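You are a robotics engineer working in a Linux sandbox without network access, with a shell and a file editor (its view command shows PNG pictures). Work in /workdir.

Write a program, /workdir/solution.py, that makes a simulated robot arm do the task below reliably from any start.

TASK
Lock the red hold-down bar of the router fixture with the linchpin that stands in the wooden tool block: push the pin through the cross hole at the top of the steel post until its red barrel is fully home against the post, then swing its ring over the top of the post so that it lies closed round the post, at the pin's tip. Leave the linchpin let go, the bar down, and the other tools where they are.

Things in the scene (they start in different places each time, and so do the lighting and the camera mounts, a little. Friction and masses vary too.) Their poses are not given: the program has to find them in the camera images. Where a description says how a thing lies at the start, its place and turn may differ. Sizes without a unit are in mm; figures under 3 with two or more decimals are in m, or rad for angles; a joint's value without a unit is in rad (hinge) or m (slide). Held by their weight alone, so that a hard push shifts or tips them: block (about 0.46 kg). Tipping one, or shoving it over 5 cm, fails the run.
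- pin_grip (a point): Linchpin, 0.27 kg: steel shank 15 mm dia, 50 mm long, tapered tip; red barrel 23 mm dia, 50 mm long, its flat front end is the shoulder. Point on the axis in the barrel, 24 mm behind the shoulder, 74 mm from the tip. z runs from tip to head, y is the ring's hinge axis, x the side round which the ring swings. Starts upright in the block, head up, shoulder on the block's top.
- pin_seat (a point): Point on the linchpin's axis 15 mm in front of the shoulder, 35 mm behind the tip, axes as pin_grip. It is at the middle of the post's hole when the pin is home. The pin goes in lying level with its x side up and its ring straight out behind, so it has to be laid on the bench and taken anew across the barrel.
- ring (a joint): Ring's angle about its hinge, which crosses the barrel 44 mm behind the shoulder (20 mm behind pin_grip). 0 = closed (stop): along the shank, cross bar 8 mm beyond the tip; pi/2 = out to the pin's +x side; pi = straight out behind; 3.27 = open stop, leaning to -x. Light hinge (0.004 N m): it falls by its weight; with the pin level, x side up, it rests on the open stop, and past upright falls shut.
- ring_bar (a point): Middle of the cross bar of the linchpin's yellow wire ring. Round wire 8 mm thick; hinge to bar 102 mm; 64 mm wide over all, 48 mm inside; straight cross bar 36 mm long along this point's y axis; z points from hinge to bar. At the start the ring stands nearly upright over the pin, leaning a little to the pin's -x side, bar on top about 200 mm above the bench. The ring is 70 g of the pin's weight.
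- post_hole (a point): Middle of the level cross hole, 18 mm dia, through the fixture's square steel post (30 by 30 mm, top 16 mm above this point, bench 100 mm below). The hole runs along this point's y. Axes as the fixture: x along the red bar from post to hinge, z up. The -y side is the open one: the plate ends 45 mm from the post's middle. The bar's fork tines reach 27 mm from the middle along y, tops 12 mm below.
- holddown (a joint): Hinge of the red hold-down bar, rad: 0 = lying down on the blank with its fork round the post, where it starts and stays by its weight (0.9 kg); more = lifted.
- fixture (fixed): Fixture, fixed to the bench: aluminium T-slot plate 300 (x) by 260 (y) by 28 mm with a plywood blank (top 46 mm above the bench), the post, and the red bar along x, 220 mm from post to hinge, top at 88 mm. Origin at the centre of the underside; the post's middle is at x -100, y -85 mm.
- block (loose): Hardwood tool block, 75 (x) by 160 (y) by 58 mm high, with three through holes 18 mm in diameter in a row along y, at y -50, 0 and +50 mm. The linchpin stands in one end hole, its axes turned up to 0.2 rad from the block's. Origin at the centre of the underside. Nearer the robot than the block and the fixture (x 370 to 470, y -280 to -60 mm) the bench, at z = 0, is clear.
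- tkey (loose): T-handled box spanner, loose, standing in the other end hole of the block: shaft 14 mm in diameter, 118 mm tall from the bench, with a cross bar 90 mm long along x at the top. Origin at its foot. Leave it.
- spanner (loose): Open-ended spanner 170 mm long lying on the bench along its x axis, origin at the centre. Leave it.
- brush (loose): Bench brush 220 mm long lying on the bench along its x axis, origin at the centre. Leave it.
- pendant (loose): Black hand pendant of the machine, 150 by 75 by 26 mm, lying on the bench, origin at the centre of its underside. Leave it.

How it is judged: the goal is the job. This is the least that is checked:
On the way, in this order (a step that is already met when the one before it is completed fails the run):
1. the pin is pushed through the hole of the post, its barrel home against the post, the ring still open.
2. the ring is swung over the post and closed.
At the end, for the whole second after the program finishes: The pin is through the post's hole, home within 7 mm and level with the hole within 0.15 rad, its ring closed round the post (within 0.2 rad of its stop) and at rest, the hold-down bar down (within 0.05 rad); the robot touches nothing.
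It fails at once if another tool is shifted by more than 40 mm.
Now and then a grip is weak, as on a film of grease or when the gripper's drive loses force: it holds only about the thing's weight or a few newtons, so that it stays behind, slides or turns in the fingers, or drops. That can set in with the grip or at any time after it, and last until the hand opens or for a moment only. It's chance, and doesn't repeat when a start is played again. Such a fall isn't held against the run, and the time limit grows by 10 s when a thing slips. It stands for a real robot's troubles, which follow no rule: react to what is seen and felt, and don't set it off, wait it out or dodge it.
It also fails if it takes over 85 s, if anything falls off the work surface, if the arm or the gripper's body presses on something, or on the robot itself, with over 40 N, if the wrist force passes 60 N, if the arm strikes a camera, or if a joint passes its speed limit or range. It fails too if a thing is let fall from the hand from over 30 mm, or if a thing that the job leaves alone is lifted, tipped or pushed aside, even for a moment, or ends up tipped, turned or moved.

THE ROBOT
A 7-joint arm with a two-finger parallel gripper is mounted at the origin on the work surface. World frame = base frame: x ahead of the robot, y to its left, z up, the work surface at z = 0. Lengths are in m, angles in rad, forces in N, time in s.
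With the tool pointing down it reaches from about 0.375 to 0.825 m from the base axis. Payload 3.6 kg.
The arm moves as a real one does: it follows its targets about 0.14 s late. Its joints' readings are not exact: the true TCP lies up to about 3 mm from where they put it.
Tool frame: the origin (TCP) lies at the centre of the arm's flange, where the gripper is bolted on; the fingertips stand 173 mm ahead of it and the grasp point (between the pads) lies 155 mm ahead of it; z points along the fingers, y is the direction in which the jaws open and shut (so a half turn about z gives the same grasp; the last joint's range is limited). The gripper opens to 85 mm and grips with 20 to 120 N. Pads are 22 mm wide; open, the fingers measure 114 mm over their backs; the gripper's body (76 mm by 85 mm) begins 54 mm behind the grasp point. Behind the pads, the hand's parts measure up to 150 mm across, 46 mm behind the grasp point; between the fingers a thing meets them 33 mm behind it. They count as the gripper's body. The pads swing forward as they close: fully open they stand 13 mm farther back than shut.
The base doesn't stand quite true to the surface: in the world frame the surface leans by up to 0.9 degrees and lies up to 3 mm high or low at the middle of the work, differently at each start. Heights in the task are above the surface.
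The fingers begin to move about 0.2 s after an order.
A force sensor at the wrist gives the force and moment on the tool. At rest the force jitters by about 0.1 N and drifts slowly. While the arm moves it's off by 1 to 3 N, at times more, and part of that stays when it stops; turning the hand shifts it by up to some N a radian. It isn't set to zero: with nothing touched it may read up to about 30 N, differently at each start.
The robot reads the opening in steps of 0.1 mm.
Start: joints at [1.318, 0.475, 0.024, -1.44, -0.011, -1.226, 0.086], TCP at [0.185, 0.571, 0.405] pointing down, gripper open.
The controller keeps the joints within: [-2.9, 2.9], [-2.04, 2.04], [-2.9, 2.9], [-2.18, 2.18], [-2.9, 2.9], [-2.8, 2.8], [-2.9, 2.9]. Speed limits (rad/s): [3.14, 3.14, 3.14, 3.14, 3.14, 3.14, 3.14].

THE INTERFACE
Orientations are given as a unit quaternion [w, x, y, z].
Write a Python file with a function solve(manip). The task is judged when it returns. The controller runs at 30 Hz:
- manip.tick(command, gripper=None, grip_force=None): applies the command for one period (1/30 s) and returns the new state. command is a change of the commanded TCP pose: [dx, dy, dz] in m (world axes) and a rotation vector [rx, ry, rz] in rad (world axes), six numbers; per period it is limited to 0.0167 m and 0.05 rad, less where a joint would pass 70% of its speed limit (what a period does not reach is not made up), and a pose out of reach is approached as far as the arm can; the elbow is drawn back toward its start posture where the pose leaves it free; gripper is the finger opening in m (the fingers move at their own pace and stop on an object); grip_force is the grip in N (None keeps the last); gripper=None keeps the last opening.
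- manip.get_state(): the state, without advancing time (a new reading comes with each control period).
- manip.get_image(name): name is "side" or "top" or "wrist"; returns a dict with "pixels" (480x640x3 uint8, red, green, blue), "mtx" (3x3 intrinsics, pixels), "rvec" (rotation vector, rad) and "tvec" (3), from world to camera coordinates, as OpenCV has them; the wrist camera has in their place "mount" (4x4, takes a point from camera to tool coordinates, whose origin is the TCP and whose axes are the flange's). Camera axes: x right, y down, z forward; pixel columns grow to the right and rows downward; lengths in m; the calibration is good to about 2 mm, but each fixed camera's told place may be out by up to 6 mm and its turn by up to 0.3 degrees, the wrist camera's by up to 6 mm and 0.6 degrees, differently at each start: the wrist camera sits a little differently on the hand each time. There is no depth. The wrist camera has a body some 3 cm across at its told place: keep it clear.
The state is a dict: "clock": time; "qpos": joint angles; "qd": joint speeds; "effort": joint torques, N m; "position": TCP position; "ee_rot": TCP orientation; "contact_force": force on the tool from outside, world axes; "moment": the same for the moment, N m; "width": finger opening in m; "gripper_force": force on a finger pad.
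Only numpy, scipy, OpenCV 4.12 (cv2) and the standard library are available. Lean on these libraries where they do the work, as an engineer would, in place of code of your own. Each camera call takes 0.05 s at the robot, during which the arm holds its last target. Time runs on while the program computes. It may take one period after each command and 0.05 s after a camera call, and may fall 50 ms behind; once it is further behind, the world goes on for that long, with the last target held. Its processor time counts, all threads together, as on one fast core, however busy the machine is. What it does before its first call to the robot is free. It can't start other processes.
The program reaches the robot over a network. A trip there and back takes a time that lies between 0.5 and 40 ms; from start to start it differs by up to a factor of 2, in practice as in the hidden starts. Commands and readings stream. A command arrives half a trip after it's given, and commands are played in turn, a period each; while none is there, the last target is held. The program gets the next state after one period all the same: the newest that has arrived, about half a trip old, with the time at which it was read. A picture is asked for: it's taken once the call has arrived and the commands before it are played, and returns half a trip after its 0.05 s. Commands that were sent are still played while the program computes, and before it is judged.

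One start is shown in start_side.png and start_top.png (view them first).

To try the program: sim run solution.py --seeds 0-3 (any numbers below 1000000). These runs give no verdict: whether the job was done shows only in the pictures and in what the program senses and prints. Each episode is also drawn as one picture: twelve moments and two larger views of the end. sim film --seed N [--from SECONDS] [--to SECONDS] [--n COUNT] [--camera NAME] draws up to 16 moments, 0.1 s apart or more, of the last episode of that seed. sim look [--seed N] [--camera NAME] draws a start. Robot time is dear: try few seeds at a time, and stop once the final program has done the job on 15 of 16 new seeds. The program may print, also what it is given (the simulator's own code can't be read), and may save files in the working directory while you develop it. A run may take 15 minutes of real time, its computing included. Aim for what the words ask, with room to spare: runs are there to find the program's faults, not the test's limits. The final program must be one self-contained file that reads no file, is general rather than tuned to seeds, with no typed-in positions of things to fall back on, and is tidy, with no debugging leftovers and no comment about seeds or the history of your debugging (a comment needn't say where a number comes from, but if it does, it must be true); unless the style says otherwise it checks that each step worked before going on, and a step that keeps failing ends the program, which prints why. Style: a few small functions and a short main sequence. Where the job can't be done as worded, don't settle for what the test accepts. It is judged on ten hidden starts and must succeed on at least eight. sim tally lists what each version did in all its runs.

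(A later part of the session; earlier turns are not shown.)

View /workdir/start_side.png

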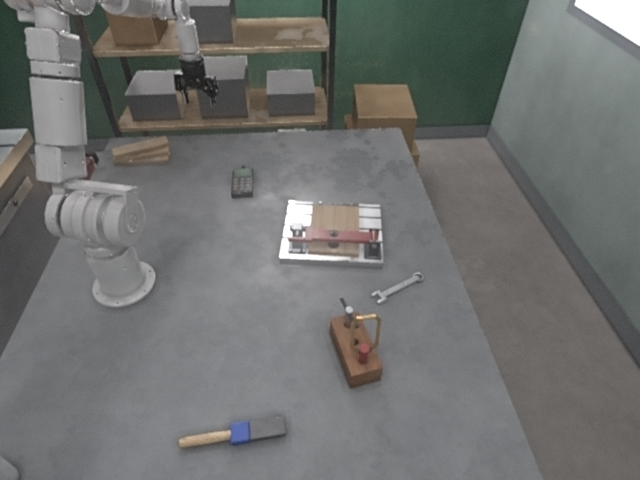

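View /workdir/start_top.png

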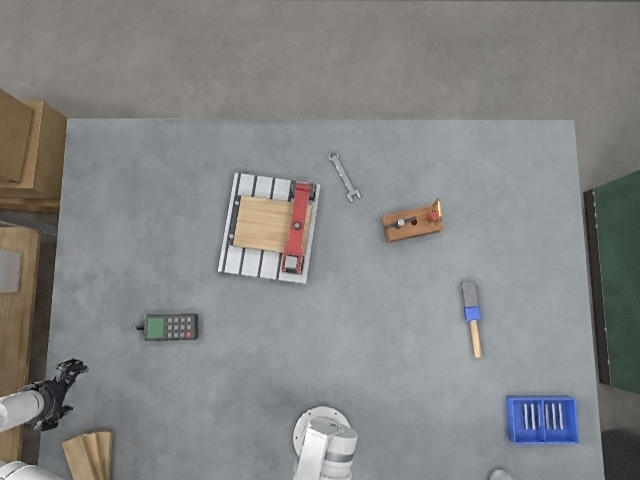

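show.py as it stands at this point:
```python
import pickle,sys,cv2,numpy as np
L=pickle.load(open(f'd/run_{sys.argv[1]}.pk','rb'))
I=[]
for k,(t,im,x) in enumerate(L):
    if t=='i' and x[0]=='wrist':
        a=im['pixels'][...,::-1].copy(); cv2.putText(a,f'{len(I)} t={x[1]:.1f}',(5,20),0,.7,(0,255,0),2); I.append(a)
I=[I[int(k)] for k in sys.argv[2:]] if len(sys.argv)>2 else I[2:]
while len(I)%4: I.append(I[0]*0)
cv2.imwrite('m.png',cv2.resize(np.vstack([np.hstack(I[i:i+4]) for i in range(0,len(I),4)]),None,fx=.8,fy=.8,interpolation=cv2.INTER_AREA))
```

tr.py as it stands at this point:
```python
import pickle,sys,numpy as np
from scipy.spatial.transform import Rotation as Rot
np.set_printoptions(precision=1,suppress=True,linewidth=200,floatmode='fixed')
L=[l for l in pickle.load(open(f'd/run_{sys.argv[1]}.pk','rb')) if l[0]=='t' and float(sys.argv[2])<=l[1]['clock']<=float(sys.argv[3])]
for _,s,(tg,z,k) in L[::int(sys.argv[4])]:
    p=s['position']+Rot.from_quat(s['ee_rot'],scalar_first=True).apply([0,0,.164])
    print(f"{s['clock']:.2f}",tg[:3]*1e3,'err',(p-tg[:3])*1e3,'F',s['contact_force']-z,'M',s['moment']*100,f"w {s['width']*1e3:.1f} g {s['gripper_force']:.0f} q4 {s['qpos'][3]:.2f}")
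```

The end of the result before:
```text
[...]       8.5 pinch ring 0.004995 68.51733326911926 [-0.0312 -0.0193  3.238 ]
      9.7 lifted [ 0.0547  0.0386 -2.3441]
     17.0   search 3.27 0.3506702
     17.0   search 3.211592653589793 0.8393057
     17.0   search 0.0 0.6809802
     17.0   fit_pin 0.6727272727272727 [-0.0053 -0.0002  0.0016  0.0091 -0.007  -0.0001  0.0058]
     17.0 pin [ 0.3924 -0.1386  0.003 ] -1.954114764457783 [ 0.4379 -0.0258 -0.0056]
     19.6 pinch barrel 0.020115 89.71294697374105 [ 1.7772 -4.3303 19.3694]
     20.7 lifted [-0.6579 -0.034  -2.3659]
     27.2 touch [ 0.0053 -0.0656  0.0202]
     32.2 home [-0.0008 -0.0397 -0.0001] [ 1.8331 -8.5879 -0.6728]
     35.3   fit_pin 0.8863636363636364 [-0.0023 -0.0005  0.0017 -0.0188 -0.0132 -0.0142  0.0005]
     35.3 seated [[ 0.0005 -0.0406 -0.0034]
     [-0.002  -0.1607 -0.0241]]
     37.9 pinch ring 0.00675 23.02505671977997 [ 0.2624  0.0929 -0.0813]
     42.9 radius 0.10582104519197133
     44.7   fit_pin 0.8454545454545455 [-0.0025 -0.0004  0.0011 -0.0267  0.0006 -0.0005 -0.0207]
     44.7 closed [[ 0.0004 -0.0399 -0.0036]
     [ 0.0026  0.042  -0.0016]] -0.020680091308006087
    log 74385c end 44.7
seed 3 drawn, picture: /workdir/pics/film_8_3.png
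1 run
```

```bash
cd /workdir; python3 show.py 74385c; python3 tr.py 74385c 7.5 21 5; echo; python3 tr.py 74385c 26.3 27.6 1; python3 tr.py 74385c 29 33 3;python3 tr.py 74385c 37 44 5
```

View /workdir/m.png

View /workdir/pics/film_8_3.png

```text
7.50 [ 511.6 -173.6  229.3] err [ 0.2 -1.0  0.4] F [ 0.3 -1.5 -0.3] M [-2.0 -8.0  0.4] w 35.0 g 0 q4 -1.57
7.67 [ 511.6 -173.6  216.4] err [ 0.2 -1.0 12.5] F [-0.2 -0.2  0.9] M [-2.2 -8.0  1.4] w 35.0 g 0 q4 -1.58
7.83 [ 511.6 -173.6  199.9] err [ 0.3 -1.0 18.5] F [ 0.3 -0.8  0.6] M [-2.9 -8.0  1.4] w 35.0 g 0 q4 -1.60
8.00 [ 511.6 -173.6  199.3] err [-0.3 -0.7  4.3] F [-0.4  0.1 -0.2] M [-2.1 -7.4  1.1] w 35.0 g 0 q4 -1.62
8.17 [ 511.6 -173.6  199.3] err [-0.0 -0.8  1.2] F [-0.0 -0.1 -0.1] M [-2.8 -7.8  1.0] w 35.0 g 0 q4 -1.63
8.33 [ 511.6 -173.6  199.3] err [-0.1 -0.8 -0.3] F [ 0.3 -0.1  0.0] M [-2.7 -8.5  1.2] w 21.7 g 0 q4 -1.63
8.50 [ 511.6 -173.6  199.3] err [-0.1 -1.0 -0.9] F [-0.2  0.0  4.2] M [ 1.6 -6.8  1.3] w 5.0 g 69 q4 -1.63
8.67 [ 511.6 -173.6  203.3] err [-0.3 -0.8 -4.8] F [-0.1 -0.3 -1.3] M [-9.0 -9.0  1.6] w 5.0 g 68 q4 -1.63
8.83 [ 511.6 -173.6  218.0] err [ -2.2  -0.2 -15.7] F [-0.7  0.2 -3.2] M [ -4.5 -14.7   1.6] w 5.0 g 68 q4 -1.63
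9.00 [ 511.6 -173.6  238.5] err [ -1.4  -0.4 -20.5] F [ 0.8 -0.5 -2.9] M [ 0.3 -8.8  1.4] w 5.0 g 68 q4 -1.61
9.17 [ 511.6 -173.6  257.5] err [ -0.5  -0.7 -18.7] F [ 0.6  0.2 -1.8] M [ 0.1 -9.3  1.3] w 5.0 g 68 q4 -1.58
9.33 [ 511.6 -173.6  268.3] err [ -0.1  -0.8 -10.8] F [-0.3 -0.7 -2.1] M [ 0.5 -9.3  0.9] w 5.0 g 68 q4 -1.56
9.50 [ 511.6 -173.6  269.3] err [-0.1 -0.8 -1.6] F [ 0.3 -0.5 -1.4] M [  0.0 -11.0   1.0] w 5.0 g 68 q4 -1.54
9.67 [ 511.6 -173.6  269.3] err [-0.2 -0.8  0.1] F [ 0.1 -0.0 -2.3] M [ 1.0 -8.8  1.3] w 5.0 g 68 q4 -1.54
9.92 [ 498.6 -167.6  269.3] err [13.2 -6.8  1.0] F [ 0.3 -0.0 -2.9] M [  0.3 -10.1   1.1] w 5.0 g 68 q4 -1.54
10.08 [ 456.1 -148.2  269.3] err [ 39.0 -22.4   1.2] F [ 1.7  0.4 -3.2] M [ -0.9 -22.5   1.5] w 5.0 g 68 q4 -1.59
10.25 [ 413.7 -128.8  269.3] err [ 41.7 -23.4   2.1] F [ 0.5 -0.7 -2.5] M [ 0.7 -9.8  1.2] w 5.0 g 68 q4 -1.70
10.42 [ 400.7 -122.8  268.8] err [15.3 -7.4  3.3] F [-2.3  1.6 -3.2] M [20.2 13.3  1.0] w 5.0 g 68 q4 -1.80
10.58 [ 401.5 -120.9  253.3] err [ 0.7 -4.8 16.4] F [ 0.1  0.5 -2.1] M [ 10.8 -11.6   2.1] w 5.0 g 68 q4 -1.84
10.75 [ 402.9 -117.4  224.5] err [ -4.4 -11.4  30.9] F [-0.0  0.4 -2.5] M [ 9.8 -7.2  1.6] w 5.0 g 68 q4 -1.88
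10.92 [ 404.1 -114.4  199.3] err [-1.2 -6.6 27.8] F [-0.2 -1.1 -2.3] M [ 45.2 -22.7   2.9] w 5.0 g 68 q4 -1.94
11.08 [ 404.4 -113.5  191.7] err [ 1.5 -0.5 10.7] F [ 0.3  1.6 -4.3] M [ 74.1 -35.6   4.6] w 5.0 g 68 q4 -1.97
11.25 [ 405.3 -111.4  187.2] err [ 1.4 -1.5  6.9] F [-0.3  0.5 -2.3] M [ 72.5 -37.7   7.5] w 5.0 g 69 q4 -1.98
11.42 [ 407.1 -106.7  176.9] err [-1.4 -5.4 11.6] F [ 0.0 -0.2 -1.9] M [ 71.2 -32.6   4.8] w 5.0 g 68 q4 -1.98
11.58 [ 409.8 -100.0  161.8] err [-2.3 -8.3 15.6] F [-0.4  0.2 -1.6] M [ 71.3 -36.1   5.8] w 5.0 g 69 q4 -1.99
11.75 [413.0 -91.9 144.0] err [ -3.1 -10.5  18.2] F [ 0.3 -0.0 -2.7] M [ 72.5 -36.1   6.2] w 5.0 g 69 q4 -1.99
11.92 [416.4 -83.5 125.4] err [ -3.6 -11.2  19.1] F [ 0.8  0.2 -0.8] M [ 56.9 -29.7   6.7] w 5.0 g 69 q4 -1.99
12.08 [419.4 -75.9 108.5] err [-3.2 -9.7 17.6] F [-0.1  0.3 -1.4] M [ 59.7 -31.7   6.7] w 5.0 g 69 q4 -2.00
12.25 [421.8 -69.8  95.1] err [-2.7 -7.4 14.0] F [ 0.0 -0.0 -0.7] M [ 57.5 -33.3   8.6] w 5.0 g 69 q4 -2.00
12.42 [423.3 -66.2  86.9] err [-2.7 -4.8  8.7] F [ 0.4  0.2 -1.8] M [ 56.8 -31.9   8.2] w 5.0 g 69 q4 -2.00
12.58 [423.7 -65.2  84.9] err [-2.0 -1.4  2.4] F [ 0.2  0.5 -1.2] M [ 49.5 -26.1   4.8] w 5.0 g 69 q4 -2.00
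12.75 [424.4 -63.3  81.3] err [-1.5 -2.0  3.7] F [-0.2 -0.7 -0.7] M [ 41.8 -20.3   3.0] w 5.0 g 69 q4 -1.99
12.92 [426.6 -57.8  71.4] err [-0.7 -3.0  8.7] F [0.6 0.5 2.9] M [-6.6  7.9 -2.9] w 5.0 g 69 q4 -2.00
13.08 [429.7 -50.1  57.1] err [-1.9 -6.3 13.6] F [-1.0  0.1  5.3] M [-25.6   7.8   2.9] w 5.0 g 70 q4 -2.02
13.25 [433.1 -41.6  41.6] err [-1.9 -6.9 14.8] F [-0.2 -0.8  2.8] M [-28.1  -5.1   8.4] w 5.0 g 71 q4 -2.04
13.42 [436.1 -34.1  28.0] err [-2.7 -6.9 13.2] F [-0.8 -1.2  7.4] M [-28.1  -7.6  12.8] w 5.0 g 70 q4 -2.08
13.58 [438.0 -29.3  19.2] err [-2.6 -6.4  8.6] F [-0.5 -0.3  2.7] M [-46.6   4.0   7.2] w 5.0 g 69 q4 -2.10
13.75 [438.5 -28.1  16.9] err [-1.5 -4.9  2.5] F [-0.9 -1.7  4.5] M [-59.0  15.9   1.7] w 5.0 g 70 q4 -2.12
13.92 [438.5 -28.1  16.9] err [-0.4 -3.0  0.3] F [-0.6 -1.1  4.7] M [-70.8  20.9   1.3] w 5.0 g 70 q4 -2.12
14.08 [438.5 -28.1  16.9] err [-0.3 -1.7  0.2] F [-0.5 -0.7  4.7] M [-65.5  15.2   2.0] w 5.0 g 70 q4 -2.12
14.25 [438.5 -28.1  16.9] err [-0.9 -0.2  0.1] F [-0.1  0.0  0.1] M [-2.8 -9.1  1.6] w 18.2 g 0 q4 -2.13
14.42 [438.5 -28.1  16.9] err [0.2 0.3 0.8] F [ 0.3 -0.1  0.2] M [ -2.0 -10.8   1.6] w 30.0 g 0 q4 -2.12
14.58 [438.5 -28.1  30.2] err [  0.4   0.2 -11.6] F [ 0.1 -0.2  0.2] M [-2.9 -9.4  1.8] w 30.0 g 0 q4 -2.12
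14.75 [438.5 -28.1  62.2] err [ -1.2  -1.3 -30.6] F [-0.1  1.1 -0.3] M [-2.3 -9.0  1.7] w 30.0 g 0 q4 -2.11
14.92 [438.4 -28.2  70.1] err [ -0.0  -1.3 -10.8] F [-0.5 -1.0  0.4] M [-3.8 -8.3  1.6] w 30.0 g 0 q4 -2.09
15.08 [437.4 -29.6  70.8] err [ 0.7  2.8 -2.1] F [-0.4 -0.5  0.4] M [-2.6 -7.9  1.1] w 30.0 g 0 q4 -2.08
15.25 [435.3 -32.6  72.3] err [ 1.5  3.1 -1.7] F [-0.6 -0.0  0.1] M [-2.2 -8.2  1.5] w 30.0 g 0 q4 -2.08
15.42 [432.3 -36.8  74.5] err [ 2.7  4.1 -1.5] F [ 0.3  0.6 -0.0] M [-2.8 -8.2  2.3] w 30.0 g 0 q4 -2.07
15.58 [428.8 -41.8  77.1] err [ 3.7  5.0 -1.0] F [-0.5  0.6 -0.3] M [-2.4 -7.7  2.7] w 30.0 g 0 q4 -2.07
15.75 [424.9 -47.4  80.0] err [ 4.3  5.5 -0.5] F [-0.4 -0.5  0.2] M [-2.3 -7.9  3.0] w 30.0 g 0 q4 -2.06
15.92 [420.9 -52.9  82.9] err [ 4.4  5.6 -0.5] F [-0.8 -0.4 -0.5] M [-3.0 -7.7  3.6] w 30.0 g 0 q4 -2.05
16.08 [417.4 -58.0  85.5] err [ 4.0  5.2 -0.4] F [-1.4  0.1 -1.4] M [-2.9 -7.4  4.0] w 30.0 g 0 q4 -2.04
16.25 [414.4 -62.2  87.7] err [3.4 4.4 0.0] F [-0.7 -0.4  1.1] M [-2.9 -6.4  4.5] w 30.0 g 0 q4 -2.04
16.42 [412.3 -65.1  89.2] err [2.6 3.2 0.6] F [-2.6 -0.5  0.6] M [-3.5 -6.5  3.9] w 30.0 g 0 q4 -2.03
16.58 [411.3 -66.6  89.9] err [1.5 1.8 1.4] F [-1.5  0.2  0.3] M [-1.9 -6.7  3.0] w 30.0 g 0 q4 -2.03
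16.75 [411.2 -66.7  90.0] err [0.5 0.3 1.8] F [-1.1 -0.3  0.0] M [-2.9 -5.8  3.5] w 30.0 g 0 q4 -2.02
16.92 [411.2 -66.7  90.0] err [ 0.0 -0.3  1.1] F [-1.5  0.3  0.2] M [-3.1 -6.1  3.8] w 30.0 g 0 q4 -2.02
17.22 [410.5 -69.5  87.7] err [0.5 2.3 3.0] F [-1.2  0.2  0.3] M [-2.0 -6.7  3.5] w 30.0 g 0 q4 -2.02
17.38 [403.3 -96.4  65.5] err [ 7.4 23.7 21.6] F [-0.9  0.4  0.9] M [ 5.2 -8.8  2.8] w 33.6 g 0 q4 -2.02
17.55 [ 394.5 -129.7   38.0] err [11.1 30.6 27.8] F [-1.9 -0.0  0.4] M [-0.6 -6.4  3.0] w 40.0 g 0 q4 -2.04
17.72 [ 391.6 -140.5   29.0] err [ 4.6  8.6 11.7] F [-0.0  0.2  0.6] M [-2.2 -7.1  3.6] w 40.0 g 0 q4 -2.06
17.88 [ 391.6 -140.5   29.0] err [ 0.3 -3.2  2.2] F [-1.4 -0.2 -0.4] M [-4.1 -5.4  3.6] w 40.0 g 0 q4 -2.07
18.05 [ 391.6 -140.5   29.0] err [ 0.1 -2.3  1.0] F [-1.4 -0.1  0.1] M [-2.5 -6.4  3.5] w 40.0 g 0 q4 -2.07
18.22 [ 391.6 -140.5   29.0] err [-0.1 -1.5  0.7] F [-0.8 -0.4  0.4] M [-2.4 -6.5  3.8] w 40.0 g 0 q4 -2.07
18.38 [ 391.6 -140.5   29.0] err [-0.1  0.5 -0.1] F [-0.9 -0.3  0.4] M [-3.2 -7.0  3.9] w 40.0 g 0 q4 -2.07
18.55 [ 391.6 -140.5   29.0] err [ 0.3  2.1 -0.3] F [-0.8 -0.0 -0.1] M [-3.0 -6.6  3.7] w 40.0 g 0 q4 -2.07
18.72 [ 391.6 -140.5   22.8] err [0.6 3.0 5.7] F [-0.4  0.1  0.3] M [-3.2 -6.6  3.6] w 40.0 g 0 q4 -2.07
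18.88 [ 391.6 -140.5    7.7] err [ 0.4  2.1 13.5] F [-0.2  0.5  0.0] M [-2.1 -6.5  3.3] w 40.0 g 0 q4 -2.07
19.05 [ 391.6 -140.5    4.0] err [-0.4  1.2  4.0] F [-0.3  0.5 -0.3] M [-2.7 -6.6  3.7] w 40.0 g 0 q4 -2.08
19.22 [ 391.6 -140.5    4.0] err [-0.9 -0.4  0.0] F [-0.5  0.1 -0.0] M [-2.9 -6.7  3.8] w 40.0 g 0 q4 -2.08
19.38 [ 391.6 -140.5    4.0] err [-0.9 -0.9 -0.2] F [-0.4  0.0  0.2] M [-2.6 -6.5  3.1] w 40.0 g 0 q4 -2.08
19.55 [ 391.6 -140.5    4.0] err [ 0.2 -1.0 -0.0] F [ 4.9 -1.2 19.8] M [ -12.3 -132.4    9.9] w 22.0 g 30 q4 -2.08
19.80 [ 391.6 -140.5    7.9] err [ 0.5 -1.0 -3.7] F [ 2.5 -0.7 20.5] M [-17.8 -73.5   2.0] w 20.1 g 90 q4 -2.08
19.97 [ 391.6 -140.5   46.8] err [ -5.1   1.6 -38.7] F [-3.1  0.3 -3.7] M [1.2 8.9 3.3] w 20.1 g 88 q4 -2.08
20.13 [ 391.6 -140.5  104.1] err [ -3.9   1.4 -59.0] F [-0.5 -0.1 -3.8] M [-4.6 -5.9  3.1] w 20.1 g 88 q4 -2.06
20.30 [ 391.6 -140.5  143.0] err [ -1.8   2.7 -44.1] F [-0.9  1.1 -3.0] M [-7.7 -6.6  3.2] w 20.1 g 88 q4 -2.02
20.47 [ 391.6 -140.5  146.9] err [ -0.9   4.3 -11.9] F [-0.2 -0.4 -0.7] M [-5.5 -7.9  3.0] w 20.1 g 88 q4 -1.98
20.63 [ 391.6 -140.5  146.9] err [-1.3  3.1 -3.4] F [-0.0  0.6 -2.7] M [-1.9 -8.1  3.9] w 20.1 g 88 q4 -1.98
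20.88 [ 391.7 -140.0  146.9] err [-0.8  0.8 -1.1] F [-0.2  0.4 -2.6] M [-5.5 -7.0  3.2] w 20.1 g 88 q4 -1.98

26.30 [412.1  49.7 124.7] err [-0.1  1.0  2.1] F [-0.1  0.1 -0.1] M [ 2.1 -7.0 -4.1] w 20.1 g 88 q4 -2.09
26.33 [412.1  49.7 124.3] err [-0.0  1.0  2.1] F [ 0.1 -0.2 -0.1] M [ 3.0 -8.7 -4.0] w 20.1 g 88 q4 -2.09
26.37 [412.1  49.7 123.9] err [0.0 1.0 2.1] F [-0.0 -0.1 -0.2] M [ 3.0 -8.1 -3.8] w 20.1 g 88 q4 -2.09
26.40 [412.1  49.7 123.5] err [0.1 1.1 2.2] F [ 0.1 -0.0  0.1] M [ 2.4 -8.6 -4.1] w 20.1 g 88 q4 -2.09
26.43 [412.1  49.7 123.1] err [0.1 1.1 2.2] F [ 0.1 -0.1  0.1] M [ 3.2 -8.4 -4.6] w 20.1 g 88 q4 -2.09
26.47 [412.1  49.7 122.7] err [0.2 1.1 2.2] F [0.0 0.3 0.1] M [ 2.6 -8.3 -4.3] w 20.1 g 88 q4 -2.09
26.50 [412.1  49.7 122.3] err [0.3 1.1 2.2] F [-0.2  0.3  0.1] M [ 2.3 -8.5 -4.0] w 20.1 g 88 q4 -2.09
26.53 [412.1  49.7 121.9] err [0.3 1.1 2.2] F [-0.1  0.1 -0.0] M [ 3.5 -8.4 -4.5] w 20.1 g 88 q4 -2.09
26.57 [412.1  49.7 121.5] err [0.4 1.1 2.2] F [-0.2 -0.0  0.1] M [ 3.1 -8.4 -4.3] w 20.1 g 88 q4 -2.09
26.60 [412.1  49.7 121.1] err [0.5 1.2 2.3] F [ 0.0 -0.0  0.3] M [ 2.4 -8.2 -4.2] w 20.1 g 88 q4 -2.09
26.63 [412.1  49.7 120.7] err [0.5 1.2 2.3] F [-0.0  0.2 -0.1] M [ 3.7 -8.4 -4.2] w 20.1 g 88 q4 -2.09
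26.67 [412.1  49.7 120.3] err [0.6 1.2 2.3] F [ 0.1 -0.1  0.1] M [ 3.0 -8.1 -4.5] w 20.1 g 88 q4 -2.09
26.70 [412.1  49.7 119.9] err [0.6 1.2 2.3] F [-0.3  0.2  0.1] M [ 2.8 -8.5 -4.1] w 20.1 g 88 q4 -2.09
26.73 [412.1  49.7 119.5] err [0.7 1.2 2.3] F [-0.2 -0.2  0.0] M [ 2.7 -8.5 -4.3] w 20.1 g 88 q4 -2.09
26.77 [412.1  49.7 119.1] err [0.7 1.2 2.4] F [-0.0 -0.1 -0.1] M [ 2.8 -8.3 -3.7] w 20.1 g 88 q4 -2.09
26.80 [412.1  49.7 118.7] err [0.8 1.2 2.4] F [ 0.2 -0.1 -0.0] M [ 2.2 -8.8 -4.0] w 20.1 g 88 q4 -2.09
26.83 [412.1  49.7 118.3] err [0.9 1.2 2.4] F [-0.1  0.2  0.0] M [ 2.9 -8.2 -3.9] w 20.1 g 88 q4 -2.09
26.87 [412.1  49.7 117.9] err [0.9 1.3 2.4] F [-0.0 -0.1 -0.0] M [ 2.0 -8.8 -4.7] w 20.1 g 88 q4 -2.09
26.90 [412.1  49.7 117.5] err [1.0 1.3 2.5] F [-0.3 -0.1 -0.1] M [ 2.6 -8.1 -4.4] w 20.1 g 88 q4 -2.09
26.93 [412.1  49.7 117.1] err [1.0 1.3 2.5] F [ 0.1 -0.1 -0.2] M [ 2.7 -8.3 -3.8] w 20.1 g 88 q4 -2.09
26.97 [412.1  49.7 116.7] err [1.1 1.3 2.5] F [-0.2  0.1 -0.1] M [ 2.7 -8.8 -4.0] w 20.1 g 88 q4 -2.09
27.00 [412.1  49.7 116.3] err [1.2 1.3 2.5] F [ 0.2 -0.3 -0.0] M [ 3.0 -8.2 -4.6] w 20.1 g 88 q4 -2.09
27.03 [412.1  49.7 115.9] err [1.2 1.3 2.6] F [ 0.1 -0.2  0.0] M [ 2.6 -8.6 -4.6] w 20.1 g 88 q4 -2.09
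27.07 [412.1  49.7 115.5] err [1.3 1.3 2.6] F [-0.0 -0.4 -0.1] M [ 2.8 -8.1 -4.4] w 20.1 g 88 q4 -2.09
27.10 [412.1  49.7 115.1] err [1.3 1.4 2.6] F [-0.2  0.1  0.5] M [ 6.4 -6.0 -3.3] w 20.1 g 88 q4 -2.09
27.13 [412.1  49.7 114.7] err [1.4 1.4 2.7] F [-0.6 -0.4  1.9] M [11.0 -2.7 -2.6] w 20.1 g 88 q4 -2.09
27.17 [412.1  49.7 114.3] err [1.4 1.3 2.8] F [-0.4 -0.5  3.1] M [14.5 -1.7 -2.1] w 20.1 g 89 q4 -2.09
27.20 [412.1  49.7 117.4] err [ 1.4  1.3 -0.7] F [-0.8 -0.5  4.1] M [21.2 -0.7 -2.3] w 20.1 g 89 q4 -2.09
27.23 [412.1  49.7 118.4] err [ 1.4  1.2 -1.9] F [-0.5 -0.4  5.6] M [28.5  0.1 -2.2] w 20.1 g 89 q4 -2.09
27.27 [412.1  49.7 119.7] err [ 1.4  1.2 -3.4] F [-0.5  0.1  5.7] M [38.2 -1.2 -2.0] w 20.1 g 89 q4 -2.09
27.30 [412.1  49.7 121.0] err [ 1.4  1.2 -4.7] F [-0.8  0.4  5.7] M [39.8 -0.8 -3.3] w 20.1 g 89 q4 -2.09
27.33 [412.1  49.7 122.0] err [ 1.2  1.2 -5.6] F [1.0 0.5 5.3] M [ 40.2 -22.0  -5.2] w 20.1 g 89 q4 -2.09
27.37 [412.1  49.7 122.3] err [ 0.4  1.0 -5.8] F [0.6 0.1 4.9] M [ 32.2 -17.2  -8.2] w 20.1 g 89 q4 -2.09
27.40 [412.2  48.7 122.3] err [-0.4  1.9 -5.4] F [0.3 0.5 2.3] M [ 21.7 -11.3  -6.3] w 20.1 g 89 q4 -2.09
27.43 [412.4  45.8 122.3] err [-1.0  4.6 -4.7] F [-0.5 -0.1 -0.1] M [ 5.7 -8.1 -3.8] w 20.1 g 88 q4 -2.09
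27.47 [412.6  41.4 122.3] err [-1.5  8.9 -4.0] F [-0.2  0.1 -0.5] M [ 2.8 -5.6 -4.1] w 20.1 g 88 q4 -2.09
27.50 [412.9  36.3 122.3] err [-1.8 13.9 -3.3] F [-0.2  0.3 -0.6] M [ 3.5 -8.0 -4.6] w 20.1 g 88 q4 -2.09
27.53 [413.2  31.1 122.3] err [-2.0 18.9 -2.6] F [-0.2  0.0 -0.3] M [ 3.6 -9.1 -4.3] w 20.1 g 88 q4 -2.09
27.57 [413.5  26.7 122.3] err [-2.1 22.9 -2.1] F [-0.7  3.2 -0.9] M [32.9 -2.6 -3.5] w 20.1 g 88 q4 -2.09
27.60 [413.6  23.8 122.3] err [-1.8 23.3 -1.7] F [ 0.8  1.6 -0.7] M [20.2 -9.5 -3.8] w 20.1 g 88 q4 -2.09
29.02 [413.6  24.6  94.3] err [-0.7 -0.8 -0.6] F [ 0.2 -0.0  0.0] M [ 2.0 -8.8 -4.5] w 20.1 g 88 q4 -2.11
29.12 [413.5  26.3  94.3] err [-0.9 -1.8 -0.7] F [ 0.2 -0.3 -0.0] M [ 2.4 -8.0 -4.6] w 20.1 g 88 q4 -2.11
29.22 [413.4  28.1  94.3] err [-1.0 -2.0 -0.7] F [ 0.0 -0.1 -0.0] M [ 2.6 -9.0 -4.2] w 20.1 g 88 q4 -2.11
29.32 [413.3  29.9  94.3] err [-1.2 -2.1 -0.8] F [-0.3  0.1  0.5] M [ 2.6 -8.6 -4.1] w 20.1 g 88 q4 -2.11
29.42 [413.2  31.7  94.3] err [-1.4 -2.1 -0.8] F [ 0.1 -0.1  0.5] M [ 2.1 -7.7 -4.1] w 20.1 g 88 q4 -2.11
29.52 [413.1  33.5  94.3] err [-0.9 -2.0 -0.6] F [ 0.0 -0.3 -0.0] M [ 2.3 -8.7 -4.8] w 20.1 g 88 q4 -2.11
29.62 [413.0  35.3  94.3] err [-0.6 -2.0 -0.5] F [ 0.1 -0.2 -0.0] M [ -8.9 -11.2  -3.9] w 20.1 g 88 q4 -2.10
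29.72 [412.9  37.0  94.3] err [-0.4 -1.9 -0.4] F [0.1 0.0 0.2] M [ 2.5 -9.1 -4.4] w 20.1 g 88 q4 -2.10
29.82 [412.8  38.8  94.3] err [-0.4 -2.0 -0.4] F [0.1 0.2 0.1] M [ 3.0 -8.8 -4.1] w 20.1 g 88 q4 -2.10
29.92 [412.7  40.6  94.3] err [-0.3 -1.9 -0.4] F [ 0.6 -0.3  0.5] M [ 2.3 -8.5 -4.3] w 20.1 g 88 q4 -2.10
30.02 [412.5  42.8  94.3] err [-0.3 -2.3 -0.4] F [ 0.0 -0.1  0.6] M [ 3.2 -9.2 -4.2] w 20.1 g 88 q4 -2.10
30.12 [412.4  45.7  94.3] err [-0.2 -3.4 -0.3] F [ 0.3 -0.1  0.5] M [ 1.2 -9.0 -4.3] w 20.1 g 88 q4 -2.10
30.22 [412.2  48.7  94.3] err [-0.2 -3.8 -0.3] F [-0.2 -0.2  0.2] M [ 2.6 -8.4 -4.3] w 20.1 g 88 q4 -2.10
30.32 [412.0  51.6  94.3] err [-0.1 -3.8 -0.3] F [-0.2 -0.8  0.1] M [ 2.1 -9.0 -5.2] w 20.1 g 88 q4 -2.10
30.42 [411.9  54.5  94.3] err [-0.1 -3.7 -0.3] F [ 0.1 -0.7 -0.2] M [ 2.9 -8.7 -4.6] w 20.1 g 88 q4 -2.10
30.52 [411.7  57.3  94.3] err [-0.1 -3.7 -0.3] F [-0.2  0.0 -0.3] M [ 2.6 -8.3 -4.3] w 20.1 g 88 q4 -2.10
30.62 [411.5  60.2  94.3] err [-0.1 -3.7 -0.3] F [-0.2 -0.5  0.1] M [ 2.6 -8.7 -4.2] w 20.1 g 88 q4 -2.10
30.72 [411.4  63.2  94.3] err [-0.1 -3.8 -0.3] F [-0.1  0.1  0.7] M [ 2.7 -8.5 -3.7] w 20.1 g 88 q4 -2.10
30.82 [411.2  65.9  94.3] err [-0.1 -3.7 -0.3] F [0.2 0.1 0.4] M [ 2.9 -8.5 -4.3] w 20.1 g 88 q4 -2.10
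30.92 [411.1  68.3  94.3] err [-0.2 -3.1 -0.3] F [ 0.2 -0.2  0.2] M [ 3.0 -8.8 -4.0] w 20.1 g 88 q4 -2.10
31.02 [410.9  70.2  94.3] err [-0.2 -2.5 -0.3] F [-0.1  0.3  0.2] M [ 3.6 -8.3 -4.1] w 20.1 g 88 q4 -2.10
31.12 [410.9  71.8  94.3] err [-0.2 -1.9 -0.3] F [-0.2 -0.3  0.1] M [ 3.0 -8.6 -4.3] w 20.1 g 88 q4 -2.09
31.22 [410.8  73.0  94.3] err [-0.3 -1.3 -0.3] F [-0.2  0.2  0.3] M [ 3.2 -8.8 -3.7] w 20.1 g 88 q4 -2.09
31.32 [410.7  74.0  94.3] err [-0.3 -0.9 -0.3] F [-0.0 -0.2 -0.1] M [ 3.3 -8.6 -4.8] w 20.1 g 88 q4 -2.09
31.42 [410.7  74.9  94.3] err [-0.3 -0.5 -0.3] F [-0.1 -0.0  0.1] M [ 3.3 -8.6 -4.4] w 20.1 g 88 q4 -2.09
31.52 [410.6  75.7  94.3] err [-0.3 -0.4 -0.3] F [0.1 0.2 0.0] M [ 2.6 -8.6 -4.3] w 20.1 g 88 q4 -2.09
31.62 [410.6  76.4  94.3] err [-0.3 -0.3 -0.3] F [-0.0  0.0  0.2] M [ 2.7 -8.2 -4.9] w 20.1 g 88 q4 -2.09
31.72 [410.5  77.2  94.3] err [-0.3 -0.4 -0.3] F [ 0.3 -1.8 -0.1] M [-27.0 -12.4  -5.4] w 20.1 g 88 q4 -2.09
31.82 [410.5  77.9  94.3] err [-0.4 -1.0 -0.3] F [ 0.6 -3.9 -0.2] M [-64.0 -20.2  -6.6] w 20.1 g 88 q4 -2.09
31.92 [410.5  78.4  94.3] err [-0.4 -1.6 -0.2] F [ 0.9 -3.9 -0.6] M [-65.3 -20.4  -7.4] w 20.1 g 88 q4 -2.09
32.02 [410.4  78.9  94.3] err [-0.5 -2.1 -0.1] F [ 0.8 -4.4 -0.4] M [-74.9 -23.0  -7.9] w 20.1 g 88 q4 -2.09
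32.12 [410.4  79.4  94.3] err [-0.6 -2.6 -0.1] F [ 0.8 -4.6 -0.4] M [-77.3 -23.9  -7.1] w 20.1 g 88 q4 -2.09
32.22 [410.4  79.8  94.3] err [-0.7 -2.8 -0.1] F [ 1.8 -8.6 -0.7] M [-146.4  -41.8   -9.5] w 20.1 g 88 q4 -2.09
32.40 [410.6  77.0  94.3] err [-0.9 -0.1 -0.1] F [ 1.7 -8.3 -0.6] M [-140.0  -41.0  -10.0] w 20.1 g 88 q4 -2.09
32.50 [410.6  77.0  94.3] err [-0.8 -0.1 -0.1] F [ 1.2 -6.0 -0.2] M [-100.5  -33.0  -13.0] w 20.1 g 88 q4 -2.09
32.60 [410.6  77.0  94.3] err [-1.1  2.2 -0.3] F [-0.2 -0.3  2.8] M [ 4.8 -5.4 -4.6] w 28.5 g 0 q4 -2.09
32.70 [410.6  77.0  94.3] err [-1.1  7.2 -0.5] F [-0.7  3.9  2.5] M [27.7 -1.0 -4.4] w 39.8 g 0 q4 -2.09
32.80 [410.6  77.0  95.4] err [-0.5  3.7 -1.4] F [-0.6 -0.0  3.1] M [-1.5 -7.4 -4.5] w 40.0 g 0 q4 -2.09
32.90 [410.6  77.0 109.3] err [ -0.3   1.7 -15.2] F [ 0.5 -0.1  2.6] M [  1.7 -10.4  -4.7] w 40.0 g 0 q4 -2.09
33.00 [410.6  77.0 132.1] err [ -1.2   0.3 -32.6] F [-0.5 -1.3  1.4] M [-4.4 -8.2 -4.6] w 40.0 g 0 q4 -2.08
37.02 [415.6 -43.9  88.5] err [ 1.0 -0.3  8.6] F [0.0 0.0 0.4] M [-2.5 -8.2  0.2] w 22.0 g 0 q4 -2.02
37.18 [415.6 -43.9  74.4] err [ 2.8  0.4 13.8] F [0.7 0.4 0.2] M [-1.5 -8.8 -0.0] w 22.0 g 0 q4 -2.02
37.35 [415.6 -43.9  72.8] err [1.3 0.7 2.9] F [0.4 0.3 0.1] M [-1.0 -8.9  0.3] w 22.0 g 0 q4 -2.04
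37.52 [415.6 -43.9  72.8] err [ 0.7 -1.1  0.2] F [0.5 0.0 0.2] M [-2.5 -9.2 -0.1] w 22.0 g 0 q4 -2.04
37.68 [415.6 -43.9  72.8] err [ 0.5 -1.5 -0.0] F [ 0.4  0.1 -0.1] M [-2.0 -8.3  0.1] w 22.0 g 0 q4 -2.04
37.85 [415.6 -43.9  72.8] err [ 0.5 -1.1 -0.1] F [ 0.2 -0.0  0.1] M [  0.5 -12.5  -3.3] w 6.8 g 23 q4 -2.04
38.02 [415.8 -43.8  72.9] err [ 0.4 -1.3 -0.3] F [ 0.5 -0.2  0.1] M [ -3.1 -14.6  -4.4] w 6.8 g 23 q4 -2.04
38.18 [415.8 -43.8  74.5] err [ 0.4 -0.9 -1.8] F [ 0.3 -1.1 -0.1] M [-22.7 -13.9  -4.3] w 6.8 g 23 q4 -2.04
38.35 [415.8 -44.2  77.7] err [-0.5  0.2 -5.0] F [ 1.0 -2.4 -0.5] M [-53.2 -27.6 -10.8] w 6.8 g 23 q4 -2.04
38.52 [415.8 -44.8  82.6] err [-1.7  0.5 -7.1] F [ 1.1 -1.6 -0.4] M [-35.4 -24.1 -11.2] w 6.8 g 23 q4 -2.04
38.68 [415.8 -45.1  89.1] err [-0.6  0.4 -7.6] F [ 0.7 -1.2 -1.6] M [-32.5 -21.8  -8.6] w 6.8 g 23 q4 -2.03
38.85 [415.8 -44.9  97.3] err [-0.1 -0.5 -8.6] F [ 0.7 -2.3 -2.4] M [-56.2 -20.5  -6.9] w 6.8 g 23 q4 -2.03
39.02 [415.8 -44.0 107.0] err [ 0.3 -1.6 -9.8] F [ 0.9 -3.1 -1.8] M [-72.1 -21.3  -6.2] w 6.8 g 23 q4 -2.02
39.18 [415.7 -41.9 118.0] err [  0.5  -2.9 -10.8] F [ 1.3 -3.7 -1.2] M [-76.2 -26.2  -7.4] w 6.8 g 23 q4 -2.01
39.35 [415.5 -38.3 129.8] err [  0.7  -4.6 -11.6] F [ 1.4 -3.8 -1.3] M [-80.8 -30.8  -8.5] w 6.8 g 23 q4 -2.00
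39.52 [415.3 -32.8 142.1] err [  0.8  -6.6 -12.0] F [ 0.9 -5.5 -0.2] M [-111.2  -34.0   -7.8] w 6.8 g 22 q4 -1.99
39.68 [415.0 -25.3 154.4] err [  0.9  -8.7 -12.0] F [ 0.7 -5.0  1.4] M [-115.1  -33.0   -7.3] w 6.8 g 22 q4 -1.98
39.85 [414.7 -15.7 166.1] err [  0.9 -10.8 -11.4] F [ 0.1 -4.5  0.3] M [-97.3 -31.9  -9.0] w 6.8 g 22 q4 -1.97
40.02 [414.2  -4.0 176.6] err [  1.0 -13.0 -10.2] F [ 0.5 -5.9  2.9] M [-112.6  -32.6   -9.7] w 6.8 g 22 q4 -1.96
40.18 [413.7   9.3 185.7] err [  1.2 -14.8  -8.7] F [ 0.8 -5.7  4.0] M [-114.6  -32.0  -10.5] w 6.8 g 22 q4 -1.95
40.35 [413.1  24.2 192.8] err [  1.4 -16.1  -6.7] F [ 1.1 -4.7  4.5] M [-101.2  -33.4  -11.4] w 6.8 g 22 q4 -1.94
40.52 [412.5  40.1 197.5] err [  1.5 -16.8  -4.3] F [ 0.7 -2.9  4.8] M [-72.5 -35.4 -12.9] w 6.8 g 22 q4 -1.94
40.68 [411.8  56.6 199.3] err [  1.1 -16.6  -2.0] F [ 0.4 -2.4  4.0] M [-57.3 -32.1 -10.5] w 6.8 g 21 q4 -1.93
40.85 [411.2  72.9 198.2] err [  0.6 -15.2   0.3] F [ 0.7 -0.3  3.4] M [-41.5 -28.2  -7.2] w 6.8 g 21 q4 -1.93
41.02 [410.6  88.5 194.7] err [  0.3 -15.2   3.3] F [ 1.0 -1.0  1.4] M [-40.7 -29.6  -5.6] w 6.8 g 21 q4 -1.93
41.18 [410.0 102.7 188.7] err [  0.8 -14.0   7.5] F [ 0.6 -1.4  0.5] M [-44.0 -15.7  -0.1] w 6.8 g 21 q4 -1.93
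41.35 [409.5 115.3 181.2] err [  1.3 -12.5   8.6] F [ 0.5 -2.3  0.4] M [-46.1  -7.7  -0.3] w 6.8 g 20 q4 -1.93
41.52 [409.1 126.0 172.6] err [  1.3 -10.8   8.9] F [-0.3 -0.5  1.5] M [-24.6 -12.2  -3.0] w 6.8 g 20 q4 -1.94
41.68 [408.8 135.1 163.7] err [ 1.2 -9.5  8.9] F [-0.8 -0.4  1.2] M [-20.8 -12.0  -2.9] w 6.8 g 21 q4 -1.95
41.85 [408.5 142.3 154.8] err [ 0.9 -7.8  8.7] F [ 0.3 -1.2  0.9] M [-29.5 -15.3  -2.3] w 6.8 g 20 q4 -1.95
42.02 [408.3 147.8 146.3] err [ 0.7 -6.2  8.2] F [ 0.2 -0.3  0.6] M [-30.3 -14.1  -1.6] w 6.8 g 20 q4 -1.96
42.18 [408.1 151.8 138.8] err [ 0.5 -4.9  7.3] F [ 0.2 -1.7 -0.2] M [-48.5 -11.4  -0.5] w 6.8 g 20 q4 -1.97
42.35 [408.0 154.5 132.3] err [ 0.4 -3.7  6.1] F [-0.4 -2.5  0.3] M [-61.8  -7.6   0.7] w 6.8 g 20 q4 -1.97
42.52 [407.9 156.3 127.4] err [ 0.4 -2.7  4.7] F [-0.4 -3.7  0.4] M [-71.0  -2.9  -0.7] w 6.8 g 20 q4 -1.98
42.68 [407.9 157.4 124.1] err [ 0.4 -2.1  3.2] F [-0.9 -3.2  0.3] M [-81.5   5.7  -2.4] w 6.8 g 20 q4 -1.98
42.85 [407.9 157.8 122.5] err [ 0.4 -1.4  1.6] F [-0.4 -4.6 -1.1] M [-102.5    2.5   -0.7] w 6.8 g 19 q4 -1.99
43.02 [407.9 157.8 122.3] err [ 0.2 -1.0  0.2] F [-0.6 -5.9 -0.5] M [-124.5    2.3    0.4] w 6.8 g 19 q4 -1.99
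43.18 [407.9 157.8 122.3] err [ 0.2 -0.9 -0.2] F [-0.1 -5.3  0.0] M [-119.4    0.0    0.6] w 6.8 g 19 q4 -1.99
43.35 [407.9 157.8 122.3] err [ 0.2 -0.9 -0.4] F [-0.3 -5.4 -0.3] M [-117.7   -2.4    0.7] w 6.8 g 19 q4 -1.99
43.52 [407.9 157.8 122.3] err [-0.6  5.3 -0.8] F [-0.2  0.3 -0.3] M [-0.2 -8.0 -0.1] w 18.0 g 0 q4 -1.99
43.68 [407.9 157.8 142.3] err [ -0.4   1.5 -20.5] F [ 0.2 -0.2 -1.4] M [  0.9 -10.9  -0.1] w 18.0 g 0 q4 -1.99
43.85 [407.9 157.8 162.3] err [ -1.5  -2.0 -21.9] F [ 0.2 -0.2  0.3] M [-1.7 -8.5 -0.5] w 18.0 g 0 q4 -1.97
```

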